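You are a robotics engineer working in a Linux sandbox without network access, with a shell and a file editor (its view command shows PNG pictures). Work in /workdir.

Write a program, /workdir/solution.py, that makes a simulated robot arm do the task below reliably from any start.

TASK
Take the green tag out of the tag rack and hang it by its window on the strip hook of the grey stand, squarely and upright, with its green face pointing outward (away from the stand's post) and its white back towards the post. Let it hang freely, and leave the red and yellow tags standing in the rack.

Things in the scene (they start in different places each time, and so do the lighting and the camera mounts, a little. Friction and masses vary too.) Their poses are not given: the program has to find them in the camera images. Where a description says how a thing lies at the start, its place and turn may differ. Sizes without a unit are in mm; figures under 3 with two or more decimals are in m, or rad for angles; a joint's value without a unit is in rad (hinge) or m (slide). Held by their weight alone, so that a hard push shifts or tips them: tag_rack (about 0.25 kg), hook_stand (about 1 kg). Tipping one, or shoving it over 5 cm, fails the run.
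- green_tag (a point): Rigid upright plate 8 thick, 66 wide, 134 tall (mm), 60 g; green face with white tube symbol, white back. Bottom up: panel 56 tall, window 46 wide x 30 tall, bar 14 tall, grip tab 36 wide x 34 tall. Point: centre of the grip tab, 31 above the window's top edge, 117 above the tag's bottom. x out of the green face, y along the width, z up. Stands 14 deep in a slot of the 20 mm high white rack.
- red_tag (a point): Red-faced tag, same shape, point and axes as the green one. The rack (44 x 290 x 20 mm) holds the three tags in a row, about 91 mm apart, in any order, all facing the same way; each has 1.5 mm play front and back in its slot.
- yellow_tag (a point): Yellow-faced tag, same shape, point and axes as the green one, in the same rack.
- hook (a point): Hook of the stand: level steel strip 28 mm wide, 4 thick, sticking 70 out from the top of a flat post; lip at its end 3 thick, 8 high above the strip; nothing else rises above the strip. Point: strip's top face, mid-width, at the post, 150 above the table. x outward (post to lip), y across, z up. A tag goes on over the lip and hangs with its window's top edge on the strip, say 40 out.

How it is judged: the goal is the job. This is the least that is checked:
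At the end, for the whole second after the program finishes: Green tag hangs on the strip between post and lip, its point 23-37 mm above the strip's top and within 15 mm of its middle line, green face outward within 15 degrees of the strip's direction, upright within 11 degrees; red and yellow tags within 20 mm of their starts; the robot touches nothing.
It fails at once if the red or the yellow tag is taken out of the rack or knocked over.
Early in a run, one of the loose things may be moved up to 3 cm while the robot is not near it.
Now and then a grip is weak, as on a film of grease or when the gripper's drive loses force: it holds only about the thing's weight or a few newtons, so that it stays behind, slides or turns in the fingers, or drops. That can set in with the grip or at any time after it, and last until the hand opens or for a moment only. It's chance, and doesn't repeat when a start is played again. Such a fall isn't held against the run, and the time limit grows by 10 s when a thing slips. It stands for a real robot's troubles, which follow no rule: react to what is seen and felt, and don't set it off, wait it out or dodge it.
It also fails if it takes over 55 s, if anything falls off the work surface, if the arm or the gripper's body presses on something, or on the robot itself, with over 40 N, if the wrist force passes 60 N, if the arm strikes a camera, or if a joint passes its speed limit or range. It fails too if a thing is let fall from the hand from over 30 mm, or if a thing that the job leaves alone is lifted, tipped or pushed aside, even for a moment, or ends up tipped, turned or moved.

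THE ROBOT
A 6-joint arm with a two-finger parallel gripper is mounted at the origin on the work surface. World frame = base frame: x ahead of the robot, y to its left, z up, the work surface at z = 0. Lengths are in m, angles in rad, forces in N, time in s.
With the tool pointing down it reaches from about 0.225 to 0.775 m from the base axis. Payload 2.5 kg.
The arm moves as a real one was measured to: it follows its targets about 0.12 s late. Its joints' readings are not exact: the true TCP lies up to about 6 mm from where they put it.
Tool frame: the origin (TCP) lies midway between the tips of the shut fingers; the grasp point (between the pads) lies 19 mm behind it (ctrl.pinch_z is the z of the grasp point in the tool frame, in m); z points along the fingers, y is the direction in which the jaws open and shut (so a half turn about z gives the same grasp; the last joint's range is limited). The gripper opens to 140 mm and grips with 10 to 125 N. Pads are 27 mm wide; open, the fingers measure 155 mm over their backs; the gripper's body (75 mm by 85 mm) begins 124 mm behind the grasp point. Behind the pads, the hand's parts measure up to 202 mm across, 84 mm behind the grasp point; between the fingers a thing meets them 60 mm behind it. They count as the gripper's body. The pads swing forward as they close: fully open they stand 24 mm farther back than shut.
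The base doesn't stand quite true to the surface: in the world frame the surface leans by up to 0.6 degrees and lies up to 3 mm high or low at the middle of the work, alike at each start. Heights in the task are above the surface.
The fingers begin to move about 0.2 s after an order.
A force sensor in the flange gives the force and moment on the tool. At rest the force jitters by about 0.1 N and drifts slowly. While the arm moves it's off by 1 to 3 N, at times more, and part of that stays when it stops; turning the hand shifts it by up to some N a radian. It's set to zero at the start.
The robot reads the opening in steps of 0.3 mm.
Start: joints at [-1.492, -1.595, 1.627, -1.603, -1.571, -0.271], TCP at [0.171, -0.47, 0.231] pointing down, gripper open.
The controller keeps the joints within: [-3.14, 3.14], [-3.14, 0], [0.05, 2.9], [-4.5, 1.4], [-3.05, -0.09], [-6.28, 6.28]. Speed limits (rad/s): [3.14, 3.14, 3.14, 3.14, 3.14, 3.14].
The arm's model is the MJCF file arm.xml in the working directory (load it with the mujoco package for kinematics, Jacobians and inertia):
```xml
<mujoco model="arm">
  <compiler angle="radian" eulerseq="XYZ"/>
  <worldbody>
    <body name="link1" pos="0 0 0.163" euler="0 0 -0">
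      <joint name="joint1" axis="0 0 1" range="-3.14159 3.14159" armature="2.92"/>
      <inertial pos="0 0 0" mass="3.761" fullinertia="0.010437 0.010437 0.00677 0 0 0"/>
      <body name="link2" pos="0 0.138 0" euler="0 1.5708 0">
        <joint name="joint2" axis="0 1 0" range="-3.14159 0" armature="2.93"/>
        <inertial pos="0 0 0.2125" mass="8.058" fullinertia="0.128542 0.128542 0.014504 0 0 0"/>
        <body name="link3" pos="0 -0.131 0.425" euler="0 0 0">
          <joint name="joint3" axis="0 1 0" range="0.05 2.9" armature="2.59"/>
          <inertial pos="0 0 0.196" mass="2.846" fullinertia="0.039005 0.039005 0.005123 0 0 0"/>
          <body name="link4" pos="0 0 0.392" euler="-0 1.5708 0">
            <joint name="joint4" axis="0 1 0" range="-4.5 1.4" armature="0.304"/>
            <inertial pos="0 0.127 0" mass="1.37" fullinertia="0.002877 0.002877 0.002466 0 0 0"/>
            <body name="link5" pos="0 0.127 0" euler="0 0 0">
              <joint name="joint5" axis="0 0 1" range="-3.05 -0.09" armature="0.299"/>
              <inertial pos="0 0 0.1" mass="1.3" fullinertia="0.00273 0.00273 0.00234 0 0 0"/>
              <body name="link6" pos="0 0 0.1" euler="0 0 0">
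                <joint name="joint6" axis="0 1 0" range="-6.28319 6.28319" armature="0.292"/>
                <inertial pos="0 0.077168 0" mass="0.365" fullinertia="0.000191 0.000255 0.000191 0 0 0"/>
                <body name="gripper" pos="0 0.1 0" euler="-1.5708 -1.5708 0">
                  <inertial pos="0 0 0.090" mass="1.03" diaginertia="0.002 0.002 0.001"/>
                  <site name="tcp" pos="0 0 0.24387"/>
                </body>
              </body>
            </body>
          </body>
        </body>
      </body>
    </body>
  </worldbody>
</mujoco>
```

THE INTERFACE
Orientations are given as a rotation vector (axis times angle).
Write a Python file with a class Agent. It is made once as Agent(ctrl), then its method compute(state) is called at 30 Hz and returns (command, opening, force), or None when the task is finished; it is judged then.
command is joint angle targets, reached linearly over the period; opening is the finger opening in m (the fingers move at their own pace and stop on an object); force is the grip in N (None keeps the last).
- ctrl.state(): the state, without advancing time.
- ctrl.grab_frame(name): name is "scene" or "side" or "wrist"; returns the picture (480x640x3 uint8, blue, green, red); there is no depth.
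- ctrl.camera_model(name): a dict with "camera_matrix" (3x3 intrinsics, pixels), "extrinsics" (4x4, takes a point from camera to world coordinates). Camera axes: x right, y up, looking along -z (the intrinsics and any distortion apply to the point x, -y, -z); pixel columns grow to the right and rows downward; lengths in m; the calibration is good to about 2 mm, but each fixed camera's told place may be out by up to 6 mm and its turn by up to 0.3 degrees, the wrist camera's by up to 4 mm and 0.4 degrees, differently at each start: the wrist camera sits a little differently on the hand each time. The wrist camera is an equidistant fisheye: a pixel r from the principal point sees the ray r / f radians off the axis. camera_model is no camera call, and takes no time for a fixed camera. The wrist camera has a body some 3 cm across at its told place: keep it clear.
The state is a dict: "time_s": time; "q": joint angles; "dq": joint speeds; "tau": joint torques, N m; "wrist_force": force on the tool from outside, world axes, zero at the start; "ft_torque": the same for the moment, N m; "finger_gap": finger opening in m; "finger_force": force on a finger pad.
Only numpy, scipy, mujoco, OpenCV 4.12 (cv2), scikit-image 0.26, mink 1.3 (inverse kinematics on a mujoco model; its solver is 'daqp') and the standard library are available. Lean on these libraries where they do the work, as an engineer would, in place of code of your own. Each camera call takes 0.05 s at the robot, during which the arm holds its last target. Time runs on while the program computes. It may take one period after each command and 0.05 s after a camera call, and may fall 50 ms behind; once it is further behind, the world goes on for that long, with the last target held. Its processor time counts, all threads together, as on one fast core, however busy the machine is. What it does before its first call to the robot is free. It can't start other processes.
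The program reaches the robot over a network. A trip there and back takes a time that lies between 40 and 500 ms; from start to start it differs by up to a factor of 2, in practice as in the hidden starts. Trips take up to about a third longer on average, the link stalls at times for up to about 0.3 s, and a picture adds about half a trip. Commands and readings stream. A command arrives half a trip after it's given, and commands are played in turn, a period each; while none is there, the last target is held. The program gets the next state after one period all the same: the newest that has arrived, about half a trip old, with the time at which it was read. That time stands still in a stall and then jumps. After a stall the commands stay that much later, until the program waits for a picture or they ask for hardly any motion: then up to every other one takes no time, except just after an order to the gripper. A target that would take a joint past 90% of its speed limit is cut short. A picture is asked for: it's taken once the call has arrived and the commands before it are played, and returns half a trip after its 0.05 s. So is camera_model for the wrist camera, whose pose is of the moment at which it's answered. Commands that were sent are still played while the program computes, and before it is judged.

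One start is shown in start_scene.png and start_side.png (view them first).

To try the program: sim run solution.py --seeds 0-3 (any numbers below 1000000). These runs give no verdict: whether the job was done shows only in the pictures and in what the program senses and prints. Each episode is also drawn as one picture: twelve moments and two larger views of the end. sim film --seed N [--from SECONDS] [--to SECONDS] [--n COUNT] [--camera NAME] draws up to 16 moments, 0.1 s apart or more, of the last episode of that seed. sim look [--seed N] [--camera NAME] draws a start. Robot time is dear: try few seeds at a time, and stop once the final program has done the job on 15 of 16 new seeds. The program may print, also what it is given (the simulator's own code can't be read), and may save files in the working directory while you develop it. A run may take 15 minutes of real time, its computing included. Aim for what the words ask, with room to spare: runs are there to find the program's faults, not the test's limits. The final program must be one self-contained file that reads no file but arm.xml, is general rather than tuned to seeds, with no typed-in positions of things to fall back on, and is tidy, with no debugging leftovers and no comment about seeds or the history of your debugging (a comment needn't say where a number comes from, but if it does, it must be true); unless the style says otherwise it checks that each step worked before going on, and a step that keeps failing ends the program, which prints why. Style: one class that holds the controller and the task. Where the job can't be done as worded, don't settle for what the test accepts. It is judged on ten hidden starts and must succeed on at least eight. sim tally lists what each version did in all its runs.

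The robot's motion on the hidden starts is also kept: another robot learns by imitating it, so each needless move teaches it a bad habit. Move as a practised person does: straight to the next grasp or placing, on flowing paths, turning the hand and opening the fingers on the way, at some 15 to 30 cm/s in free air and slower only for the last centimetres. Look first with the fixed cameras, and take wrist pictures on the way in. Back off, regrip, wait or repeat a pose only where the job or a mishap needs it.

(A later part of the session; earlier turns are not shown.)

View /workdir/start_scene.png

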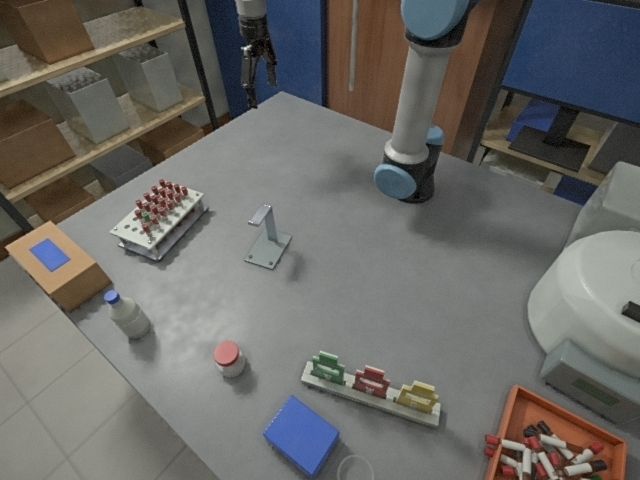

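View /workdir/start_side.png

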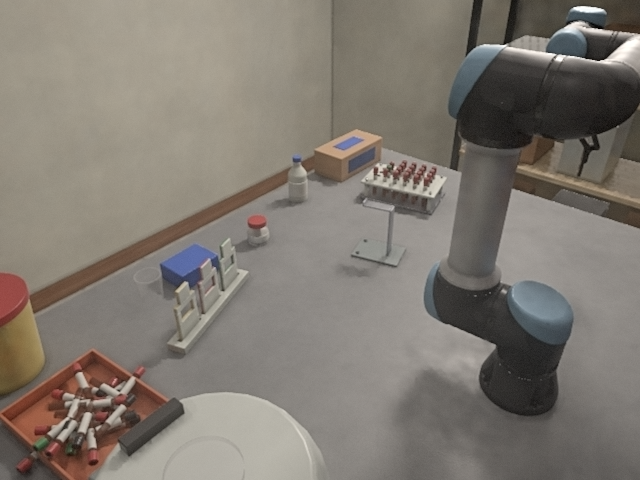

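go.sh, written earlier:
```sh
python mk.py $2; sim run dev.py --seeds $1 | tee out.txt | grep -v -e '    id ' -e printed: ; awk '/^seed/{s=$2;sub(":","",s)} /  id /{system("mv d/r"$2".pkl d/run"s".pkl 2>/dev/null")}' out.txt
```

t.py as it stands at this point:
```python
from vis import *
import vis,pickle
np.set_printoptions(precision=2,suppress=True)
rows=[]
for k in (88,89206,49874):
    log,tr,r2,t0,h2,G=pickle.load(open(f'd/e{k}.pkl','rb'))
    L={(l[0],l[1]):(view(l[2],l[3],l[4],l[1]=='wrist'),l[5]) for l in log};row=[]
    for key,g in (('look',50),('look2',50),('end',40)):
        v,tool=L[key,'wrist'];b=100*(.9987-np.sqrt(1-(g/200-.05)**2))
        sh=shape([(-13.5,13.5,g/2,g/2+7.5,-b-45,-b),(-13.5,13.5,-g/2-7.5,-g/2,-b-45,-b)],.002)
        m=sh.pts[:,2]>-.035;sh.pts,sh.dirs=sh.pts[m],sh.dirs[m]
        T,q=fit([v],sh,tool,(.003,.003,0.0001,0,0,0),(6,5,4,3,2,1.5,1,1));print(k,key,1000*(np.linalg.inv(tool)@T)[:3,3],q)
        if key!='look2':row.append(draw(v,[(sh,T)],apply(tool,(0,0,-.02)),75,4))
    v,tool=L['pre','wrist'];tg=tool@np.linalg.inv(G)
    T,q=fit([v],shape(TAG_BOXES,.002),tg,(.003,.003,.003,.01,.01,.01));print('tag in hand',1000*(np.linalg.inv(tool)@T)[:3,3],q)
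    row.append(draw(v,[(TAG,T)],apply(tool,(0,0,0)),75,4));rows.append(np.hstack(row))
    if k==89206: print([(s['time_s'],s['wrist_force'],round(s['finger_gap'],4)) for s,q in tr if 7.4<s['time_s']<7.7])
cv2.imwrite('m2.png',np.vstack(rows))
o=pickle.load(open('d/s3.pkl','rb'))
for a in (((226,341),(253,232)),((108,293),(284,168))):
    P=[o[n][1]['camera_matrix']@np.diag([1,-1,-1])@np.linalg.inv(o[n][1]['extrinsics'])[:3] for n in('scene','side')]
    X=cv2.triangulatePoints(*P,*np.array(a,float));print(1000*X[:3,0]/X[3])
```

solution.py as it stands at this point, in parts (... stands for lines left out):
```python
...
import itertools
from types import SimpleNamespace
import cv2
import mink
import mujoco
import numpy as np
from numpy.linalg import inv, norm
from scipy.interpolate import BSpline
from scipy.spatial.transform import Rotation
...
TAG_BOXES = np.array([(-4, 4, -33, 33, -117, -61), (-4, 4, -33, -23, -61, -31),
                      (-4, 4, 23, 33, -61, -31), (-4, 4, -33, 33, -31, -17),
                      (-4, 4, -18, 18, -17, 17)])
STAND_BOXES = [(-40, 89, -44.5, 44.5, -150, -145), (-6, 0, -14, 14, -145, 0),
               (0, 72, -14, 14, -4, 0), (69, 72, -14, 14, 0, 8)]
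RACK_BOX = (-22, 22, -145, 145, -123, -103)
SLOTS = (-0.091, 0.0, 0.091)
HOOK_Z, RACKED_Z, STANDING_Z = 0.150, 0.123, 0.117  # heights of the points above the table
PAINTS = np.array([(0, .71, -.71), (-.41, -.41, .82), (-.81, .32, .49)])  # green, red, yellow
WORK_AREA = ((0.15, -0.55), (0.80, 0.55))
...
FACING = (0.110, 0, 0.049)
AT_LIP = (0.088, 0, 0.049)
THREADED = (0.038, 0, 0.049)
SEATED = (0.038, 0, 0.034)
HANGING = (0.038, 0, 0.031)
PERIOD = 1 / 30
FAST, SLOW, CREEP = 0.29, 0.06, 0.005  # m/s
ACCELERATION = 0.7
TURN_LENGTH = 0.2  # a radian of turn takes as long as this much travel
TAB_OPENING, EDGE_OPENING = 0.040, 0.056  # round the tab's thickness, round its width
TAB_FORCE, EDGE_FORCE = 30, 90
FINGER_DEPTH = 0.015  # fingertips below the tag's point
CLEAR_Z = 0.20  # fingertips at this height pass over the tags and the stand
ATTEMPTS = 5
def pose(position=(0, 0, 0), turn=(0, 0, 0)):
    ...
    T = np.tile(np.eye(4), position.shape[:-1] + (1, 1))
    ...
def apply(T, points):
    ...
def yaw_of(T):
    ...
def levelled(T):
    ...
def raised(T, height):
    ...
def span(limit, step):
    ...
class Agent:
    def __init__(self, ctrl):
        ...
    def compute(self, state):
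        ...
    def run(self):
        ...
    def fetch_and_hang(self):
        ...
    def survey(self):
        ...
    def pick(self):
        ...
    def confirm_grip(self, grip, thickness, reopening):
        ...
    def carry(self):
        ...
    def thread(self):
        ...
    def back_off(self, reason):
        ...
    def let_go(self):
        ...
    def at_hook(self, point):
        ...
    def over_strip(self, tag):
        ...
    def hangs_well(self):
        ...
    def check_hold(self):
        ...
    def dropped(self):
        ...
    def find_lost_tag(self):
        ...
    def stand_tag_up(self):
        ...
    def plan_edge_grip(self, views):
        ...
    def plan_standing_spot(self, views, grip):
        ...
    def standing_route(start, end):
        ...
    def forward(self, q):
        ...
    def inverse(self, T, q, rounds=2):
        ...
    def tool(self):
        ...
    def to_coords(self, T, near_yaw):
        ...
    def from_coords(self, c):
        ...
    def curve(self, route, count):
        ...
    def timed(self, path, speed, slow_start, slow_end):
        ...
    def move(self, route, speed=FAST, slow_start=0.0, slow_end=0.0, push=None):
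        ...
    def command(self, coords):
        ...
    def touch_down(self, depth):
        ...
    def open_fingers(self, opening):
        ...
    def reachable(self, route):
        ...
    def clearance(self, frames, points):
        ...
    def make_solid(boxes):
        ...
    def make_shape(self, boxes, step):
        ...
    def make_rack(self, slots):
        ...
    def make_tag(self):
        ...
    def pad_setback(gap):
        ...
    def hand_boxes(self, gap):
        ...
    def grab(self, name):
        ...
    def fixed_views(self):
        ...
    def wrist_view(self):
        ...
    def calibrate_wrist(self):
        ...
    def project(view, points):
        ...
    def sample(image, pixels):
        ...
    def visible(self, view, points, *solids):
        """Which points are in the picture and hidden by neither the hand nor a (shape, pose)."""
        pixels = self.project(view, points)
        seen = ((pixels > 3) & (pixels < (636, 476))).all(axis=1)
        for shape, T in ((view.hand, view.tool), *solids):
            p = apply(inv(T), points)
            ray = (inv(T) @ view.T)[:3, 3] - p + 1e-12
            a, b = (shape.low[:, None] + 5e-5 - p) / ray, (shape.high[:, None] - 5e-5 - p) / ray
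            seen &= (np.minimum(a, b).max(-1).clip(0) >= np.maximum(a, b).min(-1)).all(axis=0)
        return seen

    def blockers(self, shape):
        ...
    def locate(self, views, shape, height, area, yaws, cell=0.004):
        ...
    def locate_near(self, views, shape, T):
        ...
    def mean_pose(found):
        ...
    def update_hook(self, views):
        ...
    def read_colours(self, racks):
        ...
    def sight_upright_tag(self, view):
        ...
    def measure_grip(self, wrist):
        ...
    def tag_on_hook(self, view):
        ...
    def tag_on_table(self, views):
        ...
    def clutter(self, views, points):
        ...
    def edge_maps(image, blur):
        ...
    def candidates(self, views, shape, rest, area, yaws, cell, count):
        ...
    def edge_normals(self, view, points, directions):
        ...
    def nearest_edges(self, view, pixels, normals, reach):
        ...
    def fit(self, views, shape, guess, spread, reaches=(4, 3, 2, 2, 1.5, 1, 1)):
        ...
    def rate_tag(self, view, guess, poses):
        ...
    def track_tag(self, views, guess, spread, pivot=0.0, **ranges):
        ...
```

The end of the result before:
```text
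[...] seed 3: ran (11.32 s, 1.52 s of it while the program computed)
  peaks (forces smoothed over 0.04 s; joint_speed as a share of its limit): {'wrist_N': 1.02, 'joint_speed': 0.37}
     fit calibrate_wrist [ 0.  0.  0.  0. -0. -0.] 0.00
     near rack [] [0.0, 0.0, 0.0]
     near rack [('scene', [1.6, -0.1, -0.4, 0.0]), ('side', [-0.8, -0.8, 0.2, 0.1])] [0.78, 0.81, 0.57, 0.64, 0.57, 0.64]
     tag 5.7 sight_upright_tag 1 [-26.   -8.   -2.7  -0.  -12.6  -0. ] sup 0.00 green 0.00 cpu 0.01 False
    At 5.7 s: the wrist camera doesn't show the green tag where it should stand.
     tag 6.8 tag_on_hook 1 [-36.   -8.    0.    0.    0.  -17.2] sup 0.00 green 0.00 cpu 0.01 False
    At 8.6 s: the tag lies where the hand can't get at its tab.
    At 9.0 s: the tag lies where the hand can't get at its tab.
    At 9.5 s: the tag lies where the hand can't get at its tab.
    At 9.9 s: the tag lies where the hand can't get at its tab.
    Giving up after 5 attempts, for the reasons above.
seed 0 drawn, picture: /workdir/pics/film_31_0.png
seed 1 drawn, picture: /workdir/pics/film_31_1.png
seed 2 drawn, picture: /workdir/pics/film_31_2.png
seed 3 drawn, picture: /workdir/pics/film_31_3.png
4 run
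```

```bash
cd /workdir; python - <<'E'
s=open('solution.py').read()
s=s.replace("""            seen &= (np.minimum(a, b).max(-1).clip(0) >= np.maximum(a, b).min(-1)).all(axis=0)
""","""            enters, leaves = np.minimum(a, b).max(axis=-1), np.maximum(a, b).min(axis=-1)
            seen &= (enters.clip(0, 1) >= leaves.clip(0, 1)).all(axis=0)
""")
open('solution.py','w').write(s)
E
bash go.sh 0-1
```

```text
seed 0: ran (15.31 s, 1.35 s of it while the program computed)
  peaks (forces smoothed over 0.04 s; joint_speed as a share of its limit): {'wrist_N': 1.93, 'joint_speed': 0.36}
     fit calibrate_wrist [-4.   0.  -1.1  0.  -0.  -0.1] 0.63
     near rack [('wrist', [10.5, -0.7, 1.4, -0.2])] [0.72, 0.67, 0.56]
     tag 4.8 sight_upright_tag 1 [-0.7  0.6 -0.   0.   0.7  0.2] sup 0.56 green 0.69 cpu 0.06 True
     near stand [('side', [6.9, -5.9, 0.3, 0.3])] [0.0, 0.7, 0.0, 0.7, 0.0, 0.72]
     near stand [('wrist', [11.1, -10.2, 0.3, -0.8])] [0.72, 0.41, 0.65]
     tag 9.6 measure_grip 1 [ 0.1  2.  -8.  -0.4 -0.2  0. ] sup 0.68 green 0.74 cpu 0.05 True
     near stand [('scene', [-6.7, -4.0, -0.1, 1.0]), ('side', [-7.8, 7.4, -0.7, 0.1])] [0.71, 0.69, 0.7, 0.69, 0.71, 0.69]
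     tag 10.1 measure_grip 3 [-0.1  0.4 -6.6 -0.2 -0.2 -0.1] sup 0.71 green 0.71 cpu 0.25 True
     fit thread [0.2 0.2 0.7 0.  0.  0.1] 0.73
     tag 13.8 tag_on_hook 1 [-0.6  0.4  0.1  0.1 -0.1  0.1] sup 0.67 green 0.77 cpu 0.09 True
    Done: the green tag hangs on the hook.
seed 1: ran (15.94 s, 1.27 s of it while the program computed)
  peaks (forces smoothed over 0.04 s; joint_speed as a share of its limit): {'wrist_N': 2.16, 'joint_speed': 0.29}
     fit calibrate_wrist [-3.4 -3.4 -1.  -0.  -0.  -0. ] 0.68
     near rack [('wrist', [1.9, -2.0, 0.8, -0.3])] [0.75, 0.56, 0.54]
     tag 4.9 sight_upright_tag 1 [-0.1 -0.3 -0.   0.   1.2  0.1] sup 0.51 green 0.77 cpu 0.06 True
     near stand [('scene', [27.6, -5.7, 0.2, -1.8]), ('side', [21.6, -4.9, -0.1, -1.3])] [0.72, 0.73, 0.72, 0.71, 0.73, 0.7]
     near stand [('wrist', [0.6, -3.9, 0.5, -0.3])] [0.72, 0.54, 0.36]
     tag 10.0 measure_grip 1 [-0.   0.2 -4.   0.1 -0.   0. ] sup 0.69 green 0.76 cpu 0.05 True
     near stand [('scene', [2.3, 4.5, -0.5, 0.0]), ('side', [-5.3, 6.4, 0.1, -0.3])] [0.77, 0.71, 0.78, 0.71, 0.77, 0.7]
     tag 10.6 measure_grip 3 [-0.  -0.  -3.3 -0.5 -0.  -0.1] sup 0.73 green 0.73 cpu 0.25 True
     fit thread [0.  0.4 0.6 0.  0.  0.1] 0.73
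     tag 14.5 tag_on_hook 1 [-0.6  0.4  0.1 -0.1  0.2  0.5] sup 0.67 green 0.70 cpu 0.08 True
    Done: the green tag hangs on the hook.
seed 0 drawn, picture: /workdir/pics/film_33_0.png
seed 1 drawn, picture: /workdir/pics/film_33_1.png
2 run
```

```bash
cd /workdir; cat > ol.py <<'E'
from solution import *
import pickle
np.set_printoptions(precision=2,suppress=True,linewidth=200)
A=Agent(None)
def load(s): return pickle.load(open(f'd/run{s}.pkl','rb'))
def mk(r):
    A.ctrl=SimpleNamespace(grab_frame=lambda n:r['img'],state=lambda:r['st'],camera_model=lambda n:dict(camera_matrix=r['matrix'],extrinsics=r['T']))
    A.wrist_matrix=r['matrix'];A.hand_eye=inv(r['tool'])@r['T']
    for k in('hook','rack','slot','tag','grip','coords'): setattr(A,k,r[k])
    A.rack_shape=A.make_rack([y for y in SLOTS if r['slot'] is None or y!=r['slot'][1,3]])
    v=A.grab(r['name']);v.img=r['img'];return v
def rel(A,B):
    D=inv(A)@B;return np.r_[1000*D[:3,3],np.degrees(Rotation.from_matrix(D[:3,:3]).as_rotvec())]
def draw(v,items,c,r=60,W=480):
    S=W/2/r;c=np.round(A.project(v,np.array(c))).astype(int)
    im=cv2.warpAffine(v.img,np.array([[S,0,-S*(c[0]-r)],[0,S,-S*(c[1]-r)]],float),(W,W),flags=cv2.INTER_CUBIC)
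    for sh,T in items:
        p=apply(T,sh.points);p=p[A.visible(v,p,(sh,T))]
        for q in (A.project(v,p)-c+r)*S: cv2.circle(im,tuple(np.round(q).astype(int).tolist()),1 if S>2.5 else 0,(255,0,255),-1)
    return im
def sheet(ims,n=4,f='m.png'):
    ims=ims+[0*ims[0]]*(-len(ims)%n);cv2.imwrite(f,np.vstack([np.hstack(ims[k:k+n]) for k in range(0,len(ims),n)]))
if __name__=='__main__':
    import sys;ims=[]
    for s in sys.argv[1:]:
        for r in load(s)[0]:
            if r['fits']:
                T=r['fits'][-1];im=draw(mk(r),[(A.tag_shape,T)],apply(T,[(0,0,-.04)])[0],90 if r['name']=='wrist' else 45)
                cv2.putText(im,f"{s} {r['st']['time_s']:.1f} {r['ph']}",(5,20),0,.6,(0,255,255),2);ims.append(im)
    sheet(ims)
E
python ol.py 0 1; python -c "
from ol import *
for s in (0,1):
  print([(round(a['time_s'],1),p[:3],round(a['finger_gap']*1000,1),round(a['finger_force']),int(1000*c[2])) for a,c,p in load(s)[1][100::6]])"
```

View /workdir/m.png

```text
[(5.0, 'pic', 40.0, 0, 188), (5.2, 'pic', 40.0, 0, 165), (5.4, 'pic', 40.0, 0, 136), (5.6, 'pic', 40.0, 0, 121), (5.8, 'pic', 40.0, 0, 110), (6.0, 'car', 40.0, 0, 108), (6.8, 'car', 6.9, 32, 116), (7.0, 'car', 6.9, 32, 134), (7.2, 'car', 6.9, 32, 172), (7.3, 'car', 6.9, 32, 196), (7.6, 'car', 6.9, 32, 199), (7.8, 'car', 6.9, 32, 199), (8.0, 'car', 6.9, 32, 199), (8.2, 'car', 6.9, 32, 198), (8.4, 'car', 6.9, 32, 197), (8.6, 'car', 6.9, 32, 193), (8.8, 'car', 6.9, 32, 188), (9.0, 'car', 6.9, 32, 185), (9.2, 'car', 6.9, 32, 184), (10.4, 'thr', 6.9, 32, 184), (10.7, 'thr', 6.9, 32, 188), (10.9, 'thr', 6.9, 32, 191), (11.0, 'thr', 6.9, 32, 191), (11.3, 'thr', 6.9, 32, 191), (11.4, 'thr', 6.9, 32, 191), (11.7, 'thr', 6.9, 32, 187), (11.9, 'thr', 6.9, 32, 177), (12.1, 'thr', 6.9, 32, 176), (12.5, 'thr', 6.9, 32, 176), (12.7, 'thr', 9.0, 0, 176), (12.9, 'let', 32.1, 0, 180), (13.1, 'let', 32.1, 0, 207), (13.3, 'let', 32.1, 0, 236), (13.5, 'let', 32.1, 0, 241)]
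[(5.0, 'pic', 40.0, 0, 191), (5.2, 'pic', 40.0, 0, 173), (5.5, 'pic', 40.0, 0, 143), (5.7, 'pic', 40.0, 0, 124), (5.8, 'pic', 40.0, 0, 112), (6.0, 'pic', 40.0, 0, 108), (6.8, 'car', 6.9, 32, 111), (7.0, 'car', 6.9, 32, 125), (7.2, 'car', 6.9, 32, 154), (7.4, 'car', 6.9, 32, 173), (7.6, 'car', 6.9, 32, 187), (7.8, 'car', 6.9, 32, 194), (8.0, 'car', 6.9, 32, 197), (8.2, 'car', 6.9, 32, 198), (8.4, 'car', 6.9, 32, 198), (8.6, 'car', 6.9, 32, 197), (8.8, 'car', 6.9, 32, 196), (9.0, 'car', 6.9, 32, 193), (9.2, 'car', 6.9, 32, 188), (9.4, 'car', 6.9, 32, 184), (9.6, 'car', 6.9, 32, 183), (11.0, 'thr', 6.9, 32, 183), (11.2, 'thr', 6.9, 32, 186), (11.4, 'thr', 6.9, 32, 187), (11.6, 'thr', 6.9, 32, 187), (11.8, 'thr', 6.9, 32, 187), (12.0, 'thr', 6.9, 32, 187), (12.2, 'thr', 6.9, 32, 181), (12.4, 'thr', 6.9, 32, 172), (12.6, 'thr', 6.9, 32, 172), (13.1, 'thr', 6.9, 32, 172), (13.3, 'thr', 10.9, 0, 172), (13.5, 'let', 32.1, 0, 178), (13.7, 'let', 32.1, 0, 209), (13.9, 'let', 32.1, 0, 234), (14.1, 'let', 32.1, 0, 237)]
```

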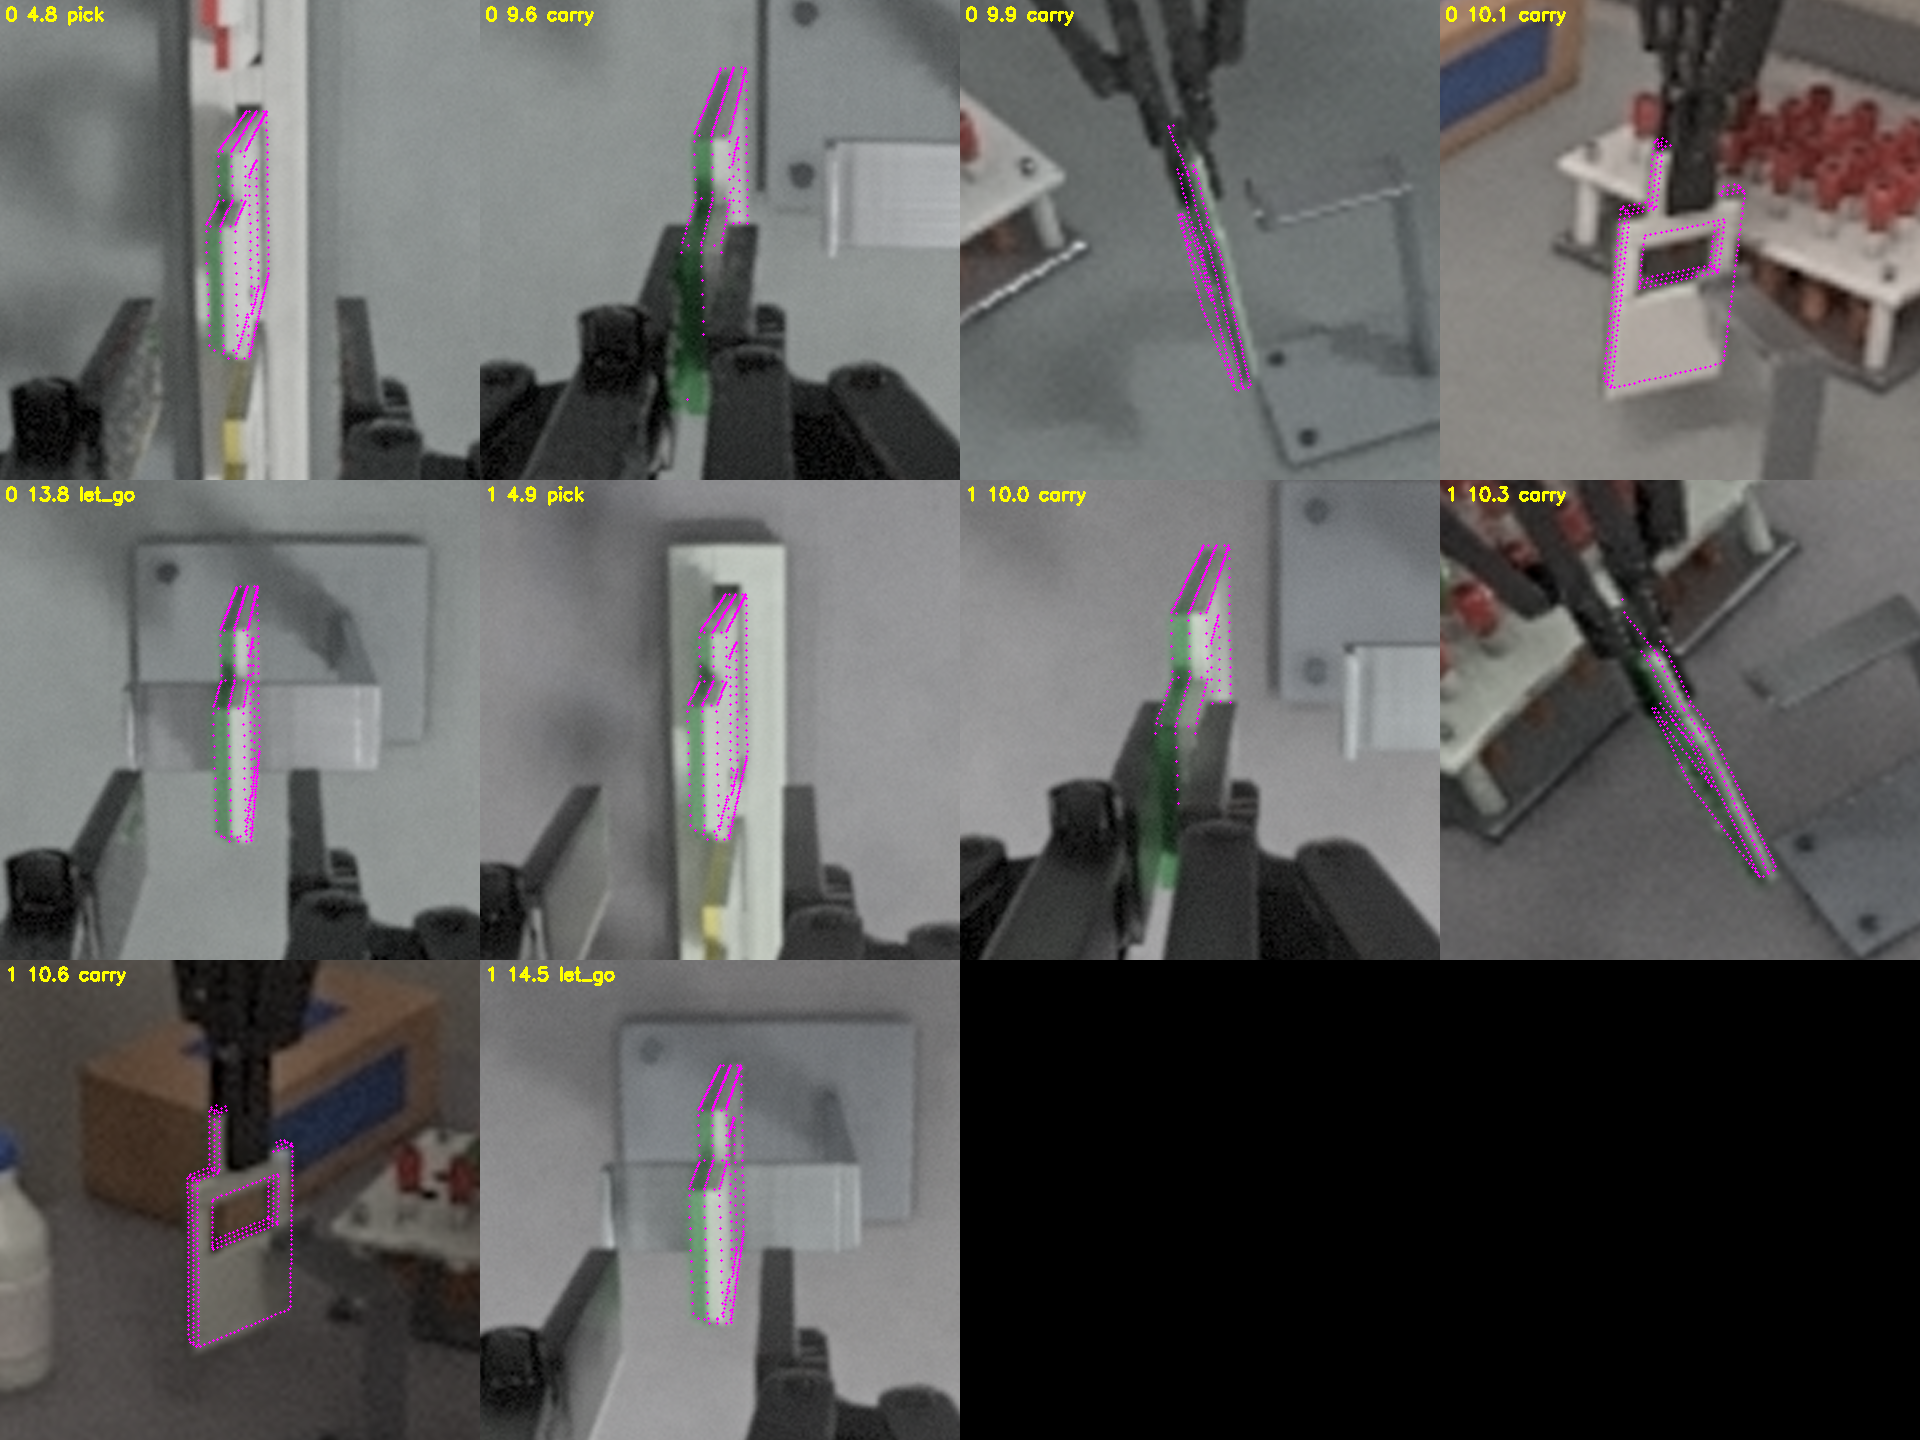

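```bash
cd /workdir; cat > t.py <<'E'
from ol import *
for s in range(4):
    r=load(s)[0][0];v=mk(r)
    pads=A.make_shape(A.hand_boxes(.13992)[:2],.002);t=pads.points[:,2]>pads.high[0,2]-.03;pads.points,pads.directions=pads.points[t],pads.directions[t]
    T,q=A.fit([v],pads,v.tool,(.004,.004,.004,0,0,.005),(8,6,5,4,3,2,1.5,1));print(s,rel(v.tool,T),q)
ims=[draw(v,[(pads,T)],apply(v.tool,[(0,y,-.03)])[0],50) for y in(-.07,.07)]
for s,k,dx in ((0,88,.015),(1,89206,.021),(2,49874,.017)):
    log,tr,r2,t0,h2,G=pickle.load(open(f'd/e{k}.pkl','rb'))
    V={}
    r=load(s)[0][0];v=mk(r);T,q=A.fit([v],pads,v.tool,(.003,.003,.001,0,0,.005),(8,6,5,4,3,2,1.5,1));he=inv(T)@v.T
    for lab,n,im,K,T,tool in log:
        v=mk(dict(r,img=im,matrix=K,name=n));v.T=tool@he if n=='wrist' else T;v.tool=tool;v.hand=A.make_solid(A.hand_boxes(.008 if lab in('grip','pre','on') else .05));V[lab,n]=v
    A.hook=h2@pose((dx,0,0));A.rack=r2;A.rack_shape=A.make_rack([])
    h=A.locate_near([V['pre','wrist']],A.stand_shape,A.hook)[0][1];A.hook=h
    print(s,'hook z',h[2,3],[round(A.fit([V[a,'wrist'] for a in c],A.stand_shape,h,(.01,.01,.01,0,0,.1))[0][2,3],4) for c in (('pre',),('pre','on'),('pre','on','end'))])
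    for lab in('grip','pre','on'):
        v=V[lab,'wrist'];e=v.tool@inv(G)
        T=A.track_tag([v],e,(.001,.002,.002,.02,.005,.005),y=span(.002,.002),z=np.arange(-.03,.005,.002),roll=span(.3,.03));print(lab,rel(e,T))
    for n in('scene','side'):
        v=V['pre',n];f=A.locate_near([v],A.stand_shape,h)[0][1];v.T=pose((h-f)[:3,3])@v.T;e=v.tool@inv(G)
        T,q=A.fit([v],A.tag_shape,e,(.001,.003,.003,.02,.005,.005));print(n,rel(e,T),q)
        ims.append(draw(v,[(A.tag_shape,e),(A.stand_shape,h)],apply(h,[(.06,0,-.05)])[0],50))
sheet(ims)
E
python t.py
```

View /workdir/m.png

```text
0 [-4.05  0.35 -2.59 -0.   -0.    0.01] 0.697459715886399
1 [-3.47 -3.27 -1.79  0.   -0.   -0.01] 0.7213721959491566
2 [-4.32  0.4  -0.84  0.   -0.    0.01] 0.7483817916096028
3 [-1.37 -0.52 -3.4   0.   -0.   -0.02] 0.7483742342410753
0 hook z 0.1499255059850977 [np.float64(0.1498), np.float64(0.1494), np.float64(0.1497)]
grip [  0.25  -2.08 -12.06  -3.46  -0.     0.06]
pre [  0.34  -2.2  -10.01  -0.18  -0.23   0.07]
on [  0.4   -2.   -10.04  -1.89  -0.12   0.04]
scene [-0.08  0.01 -0.16 -0.05  0.02  0.03] 0.7217982360533957
side [-0.55 -3.29 -4.71 -0.35  0.06  0.  ] 0.7956752294541178
1 hook z 0.1499023124406139 [np.float64(0.1497), np.float64(0.1493), np.float64(0.1498)]
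grip [ 0.3  -1.92 -9.83 -0.29 -0.02  0.04]
pre [ 0.13 -2.3  -7.62 -0.19  0.18  0.04]
on [ 0.13 -2.28 -7.8  -0.14  0.04  0.03]
scene [-0.68  0.06  0.92 -0.21 -0.03  0.03] 0.686149461515939
side [-0.57 -3.5  -2.99 -0.07  0.04  0.01] 0.8012622475670566
2 hook z 0.1490864138051273 [np.float64(0.1481), np.float64(0.1492), np.float64(0.1492)]
grip [ 0.05 -2.34 -2.11 -2.1  -0.06  0.07]
pre [ 0.14 -2.71 -2.21 -1.57 -0.15  0.04]
on [ 0.29 -2.13 -3.99 -1.67 -0.1   0.06]
scene [ 1.18 -1.27 -0.63 -0.13 -0.06 -0.04] 0.752367982995397
side [-0.42 -3.86 -0.86  0.19 -0.01 -0.01] 0.733481238211039
```

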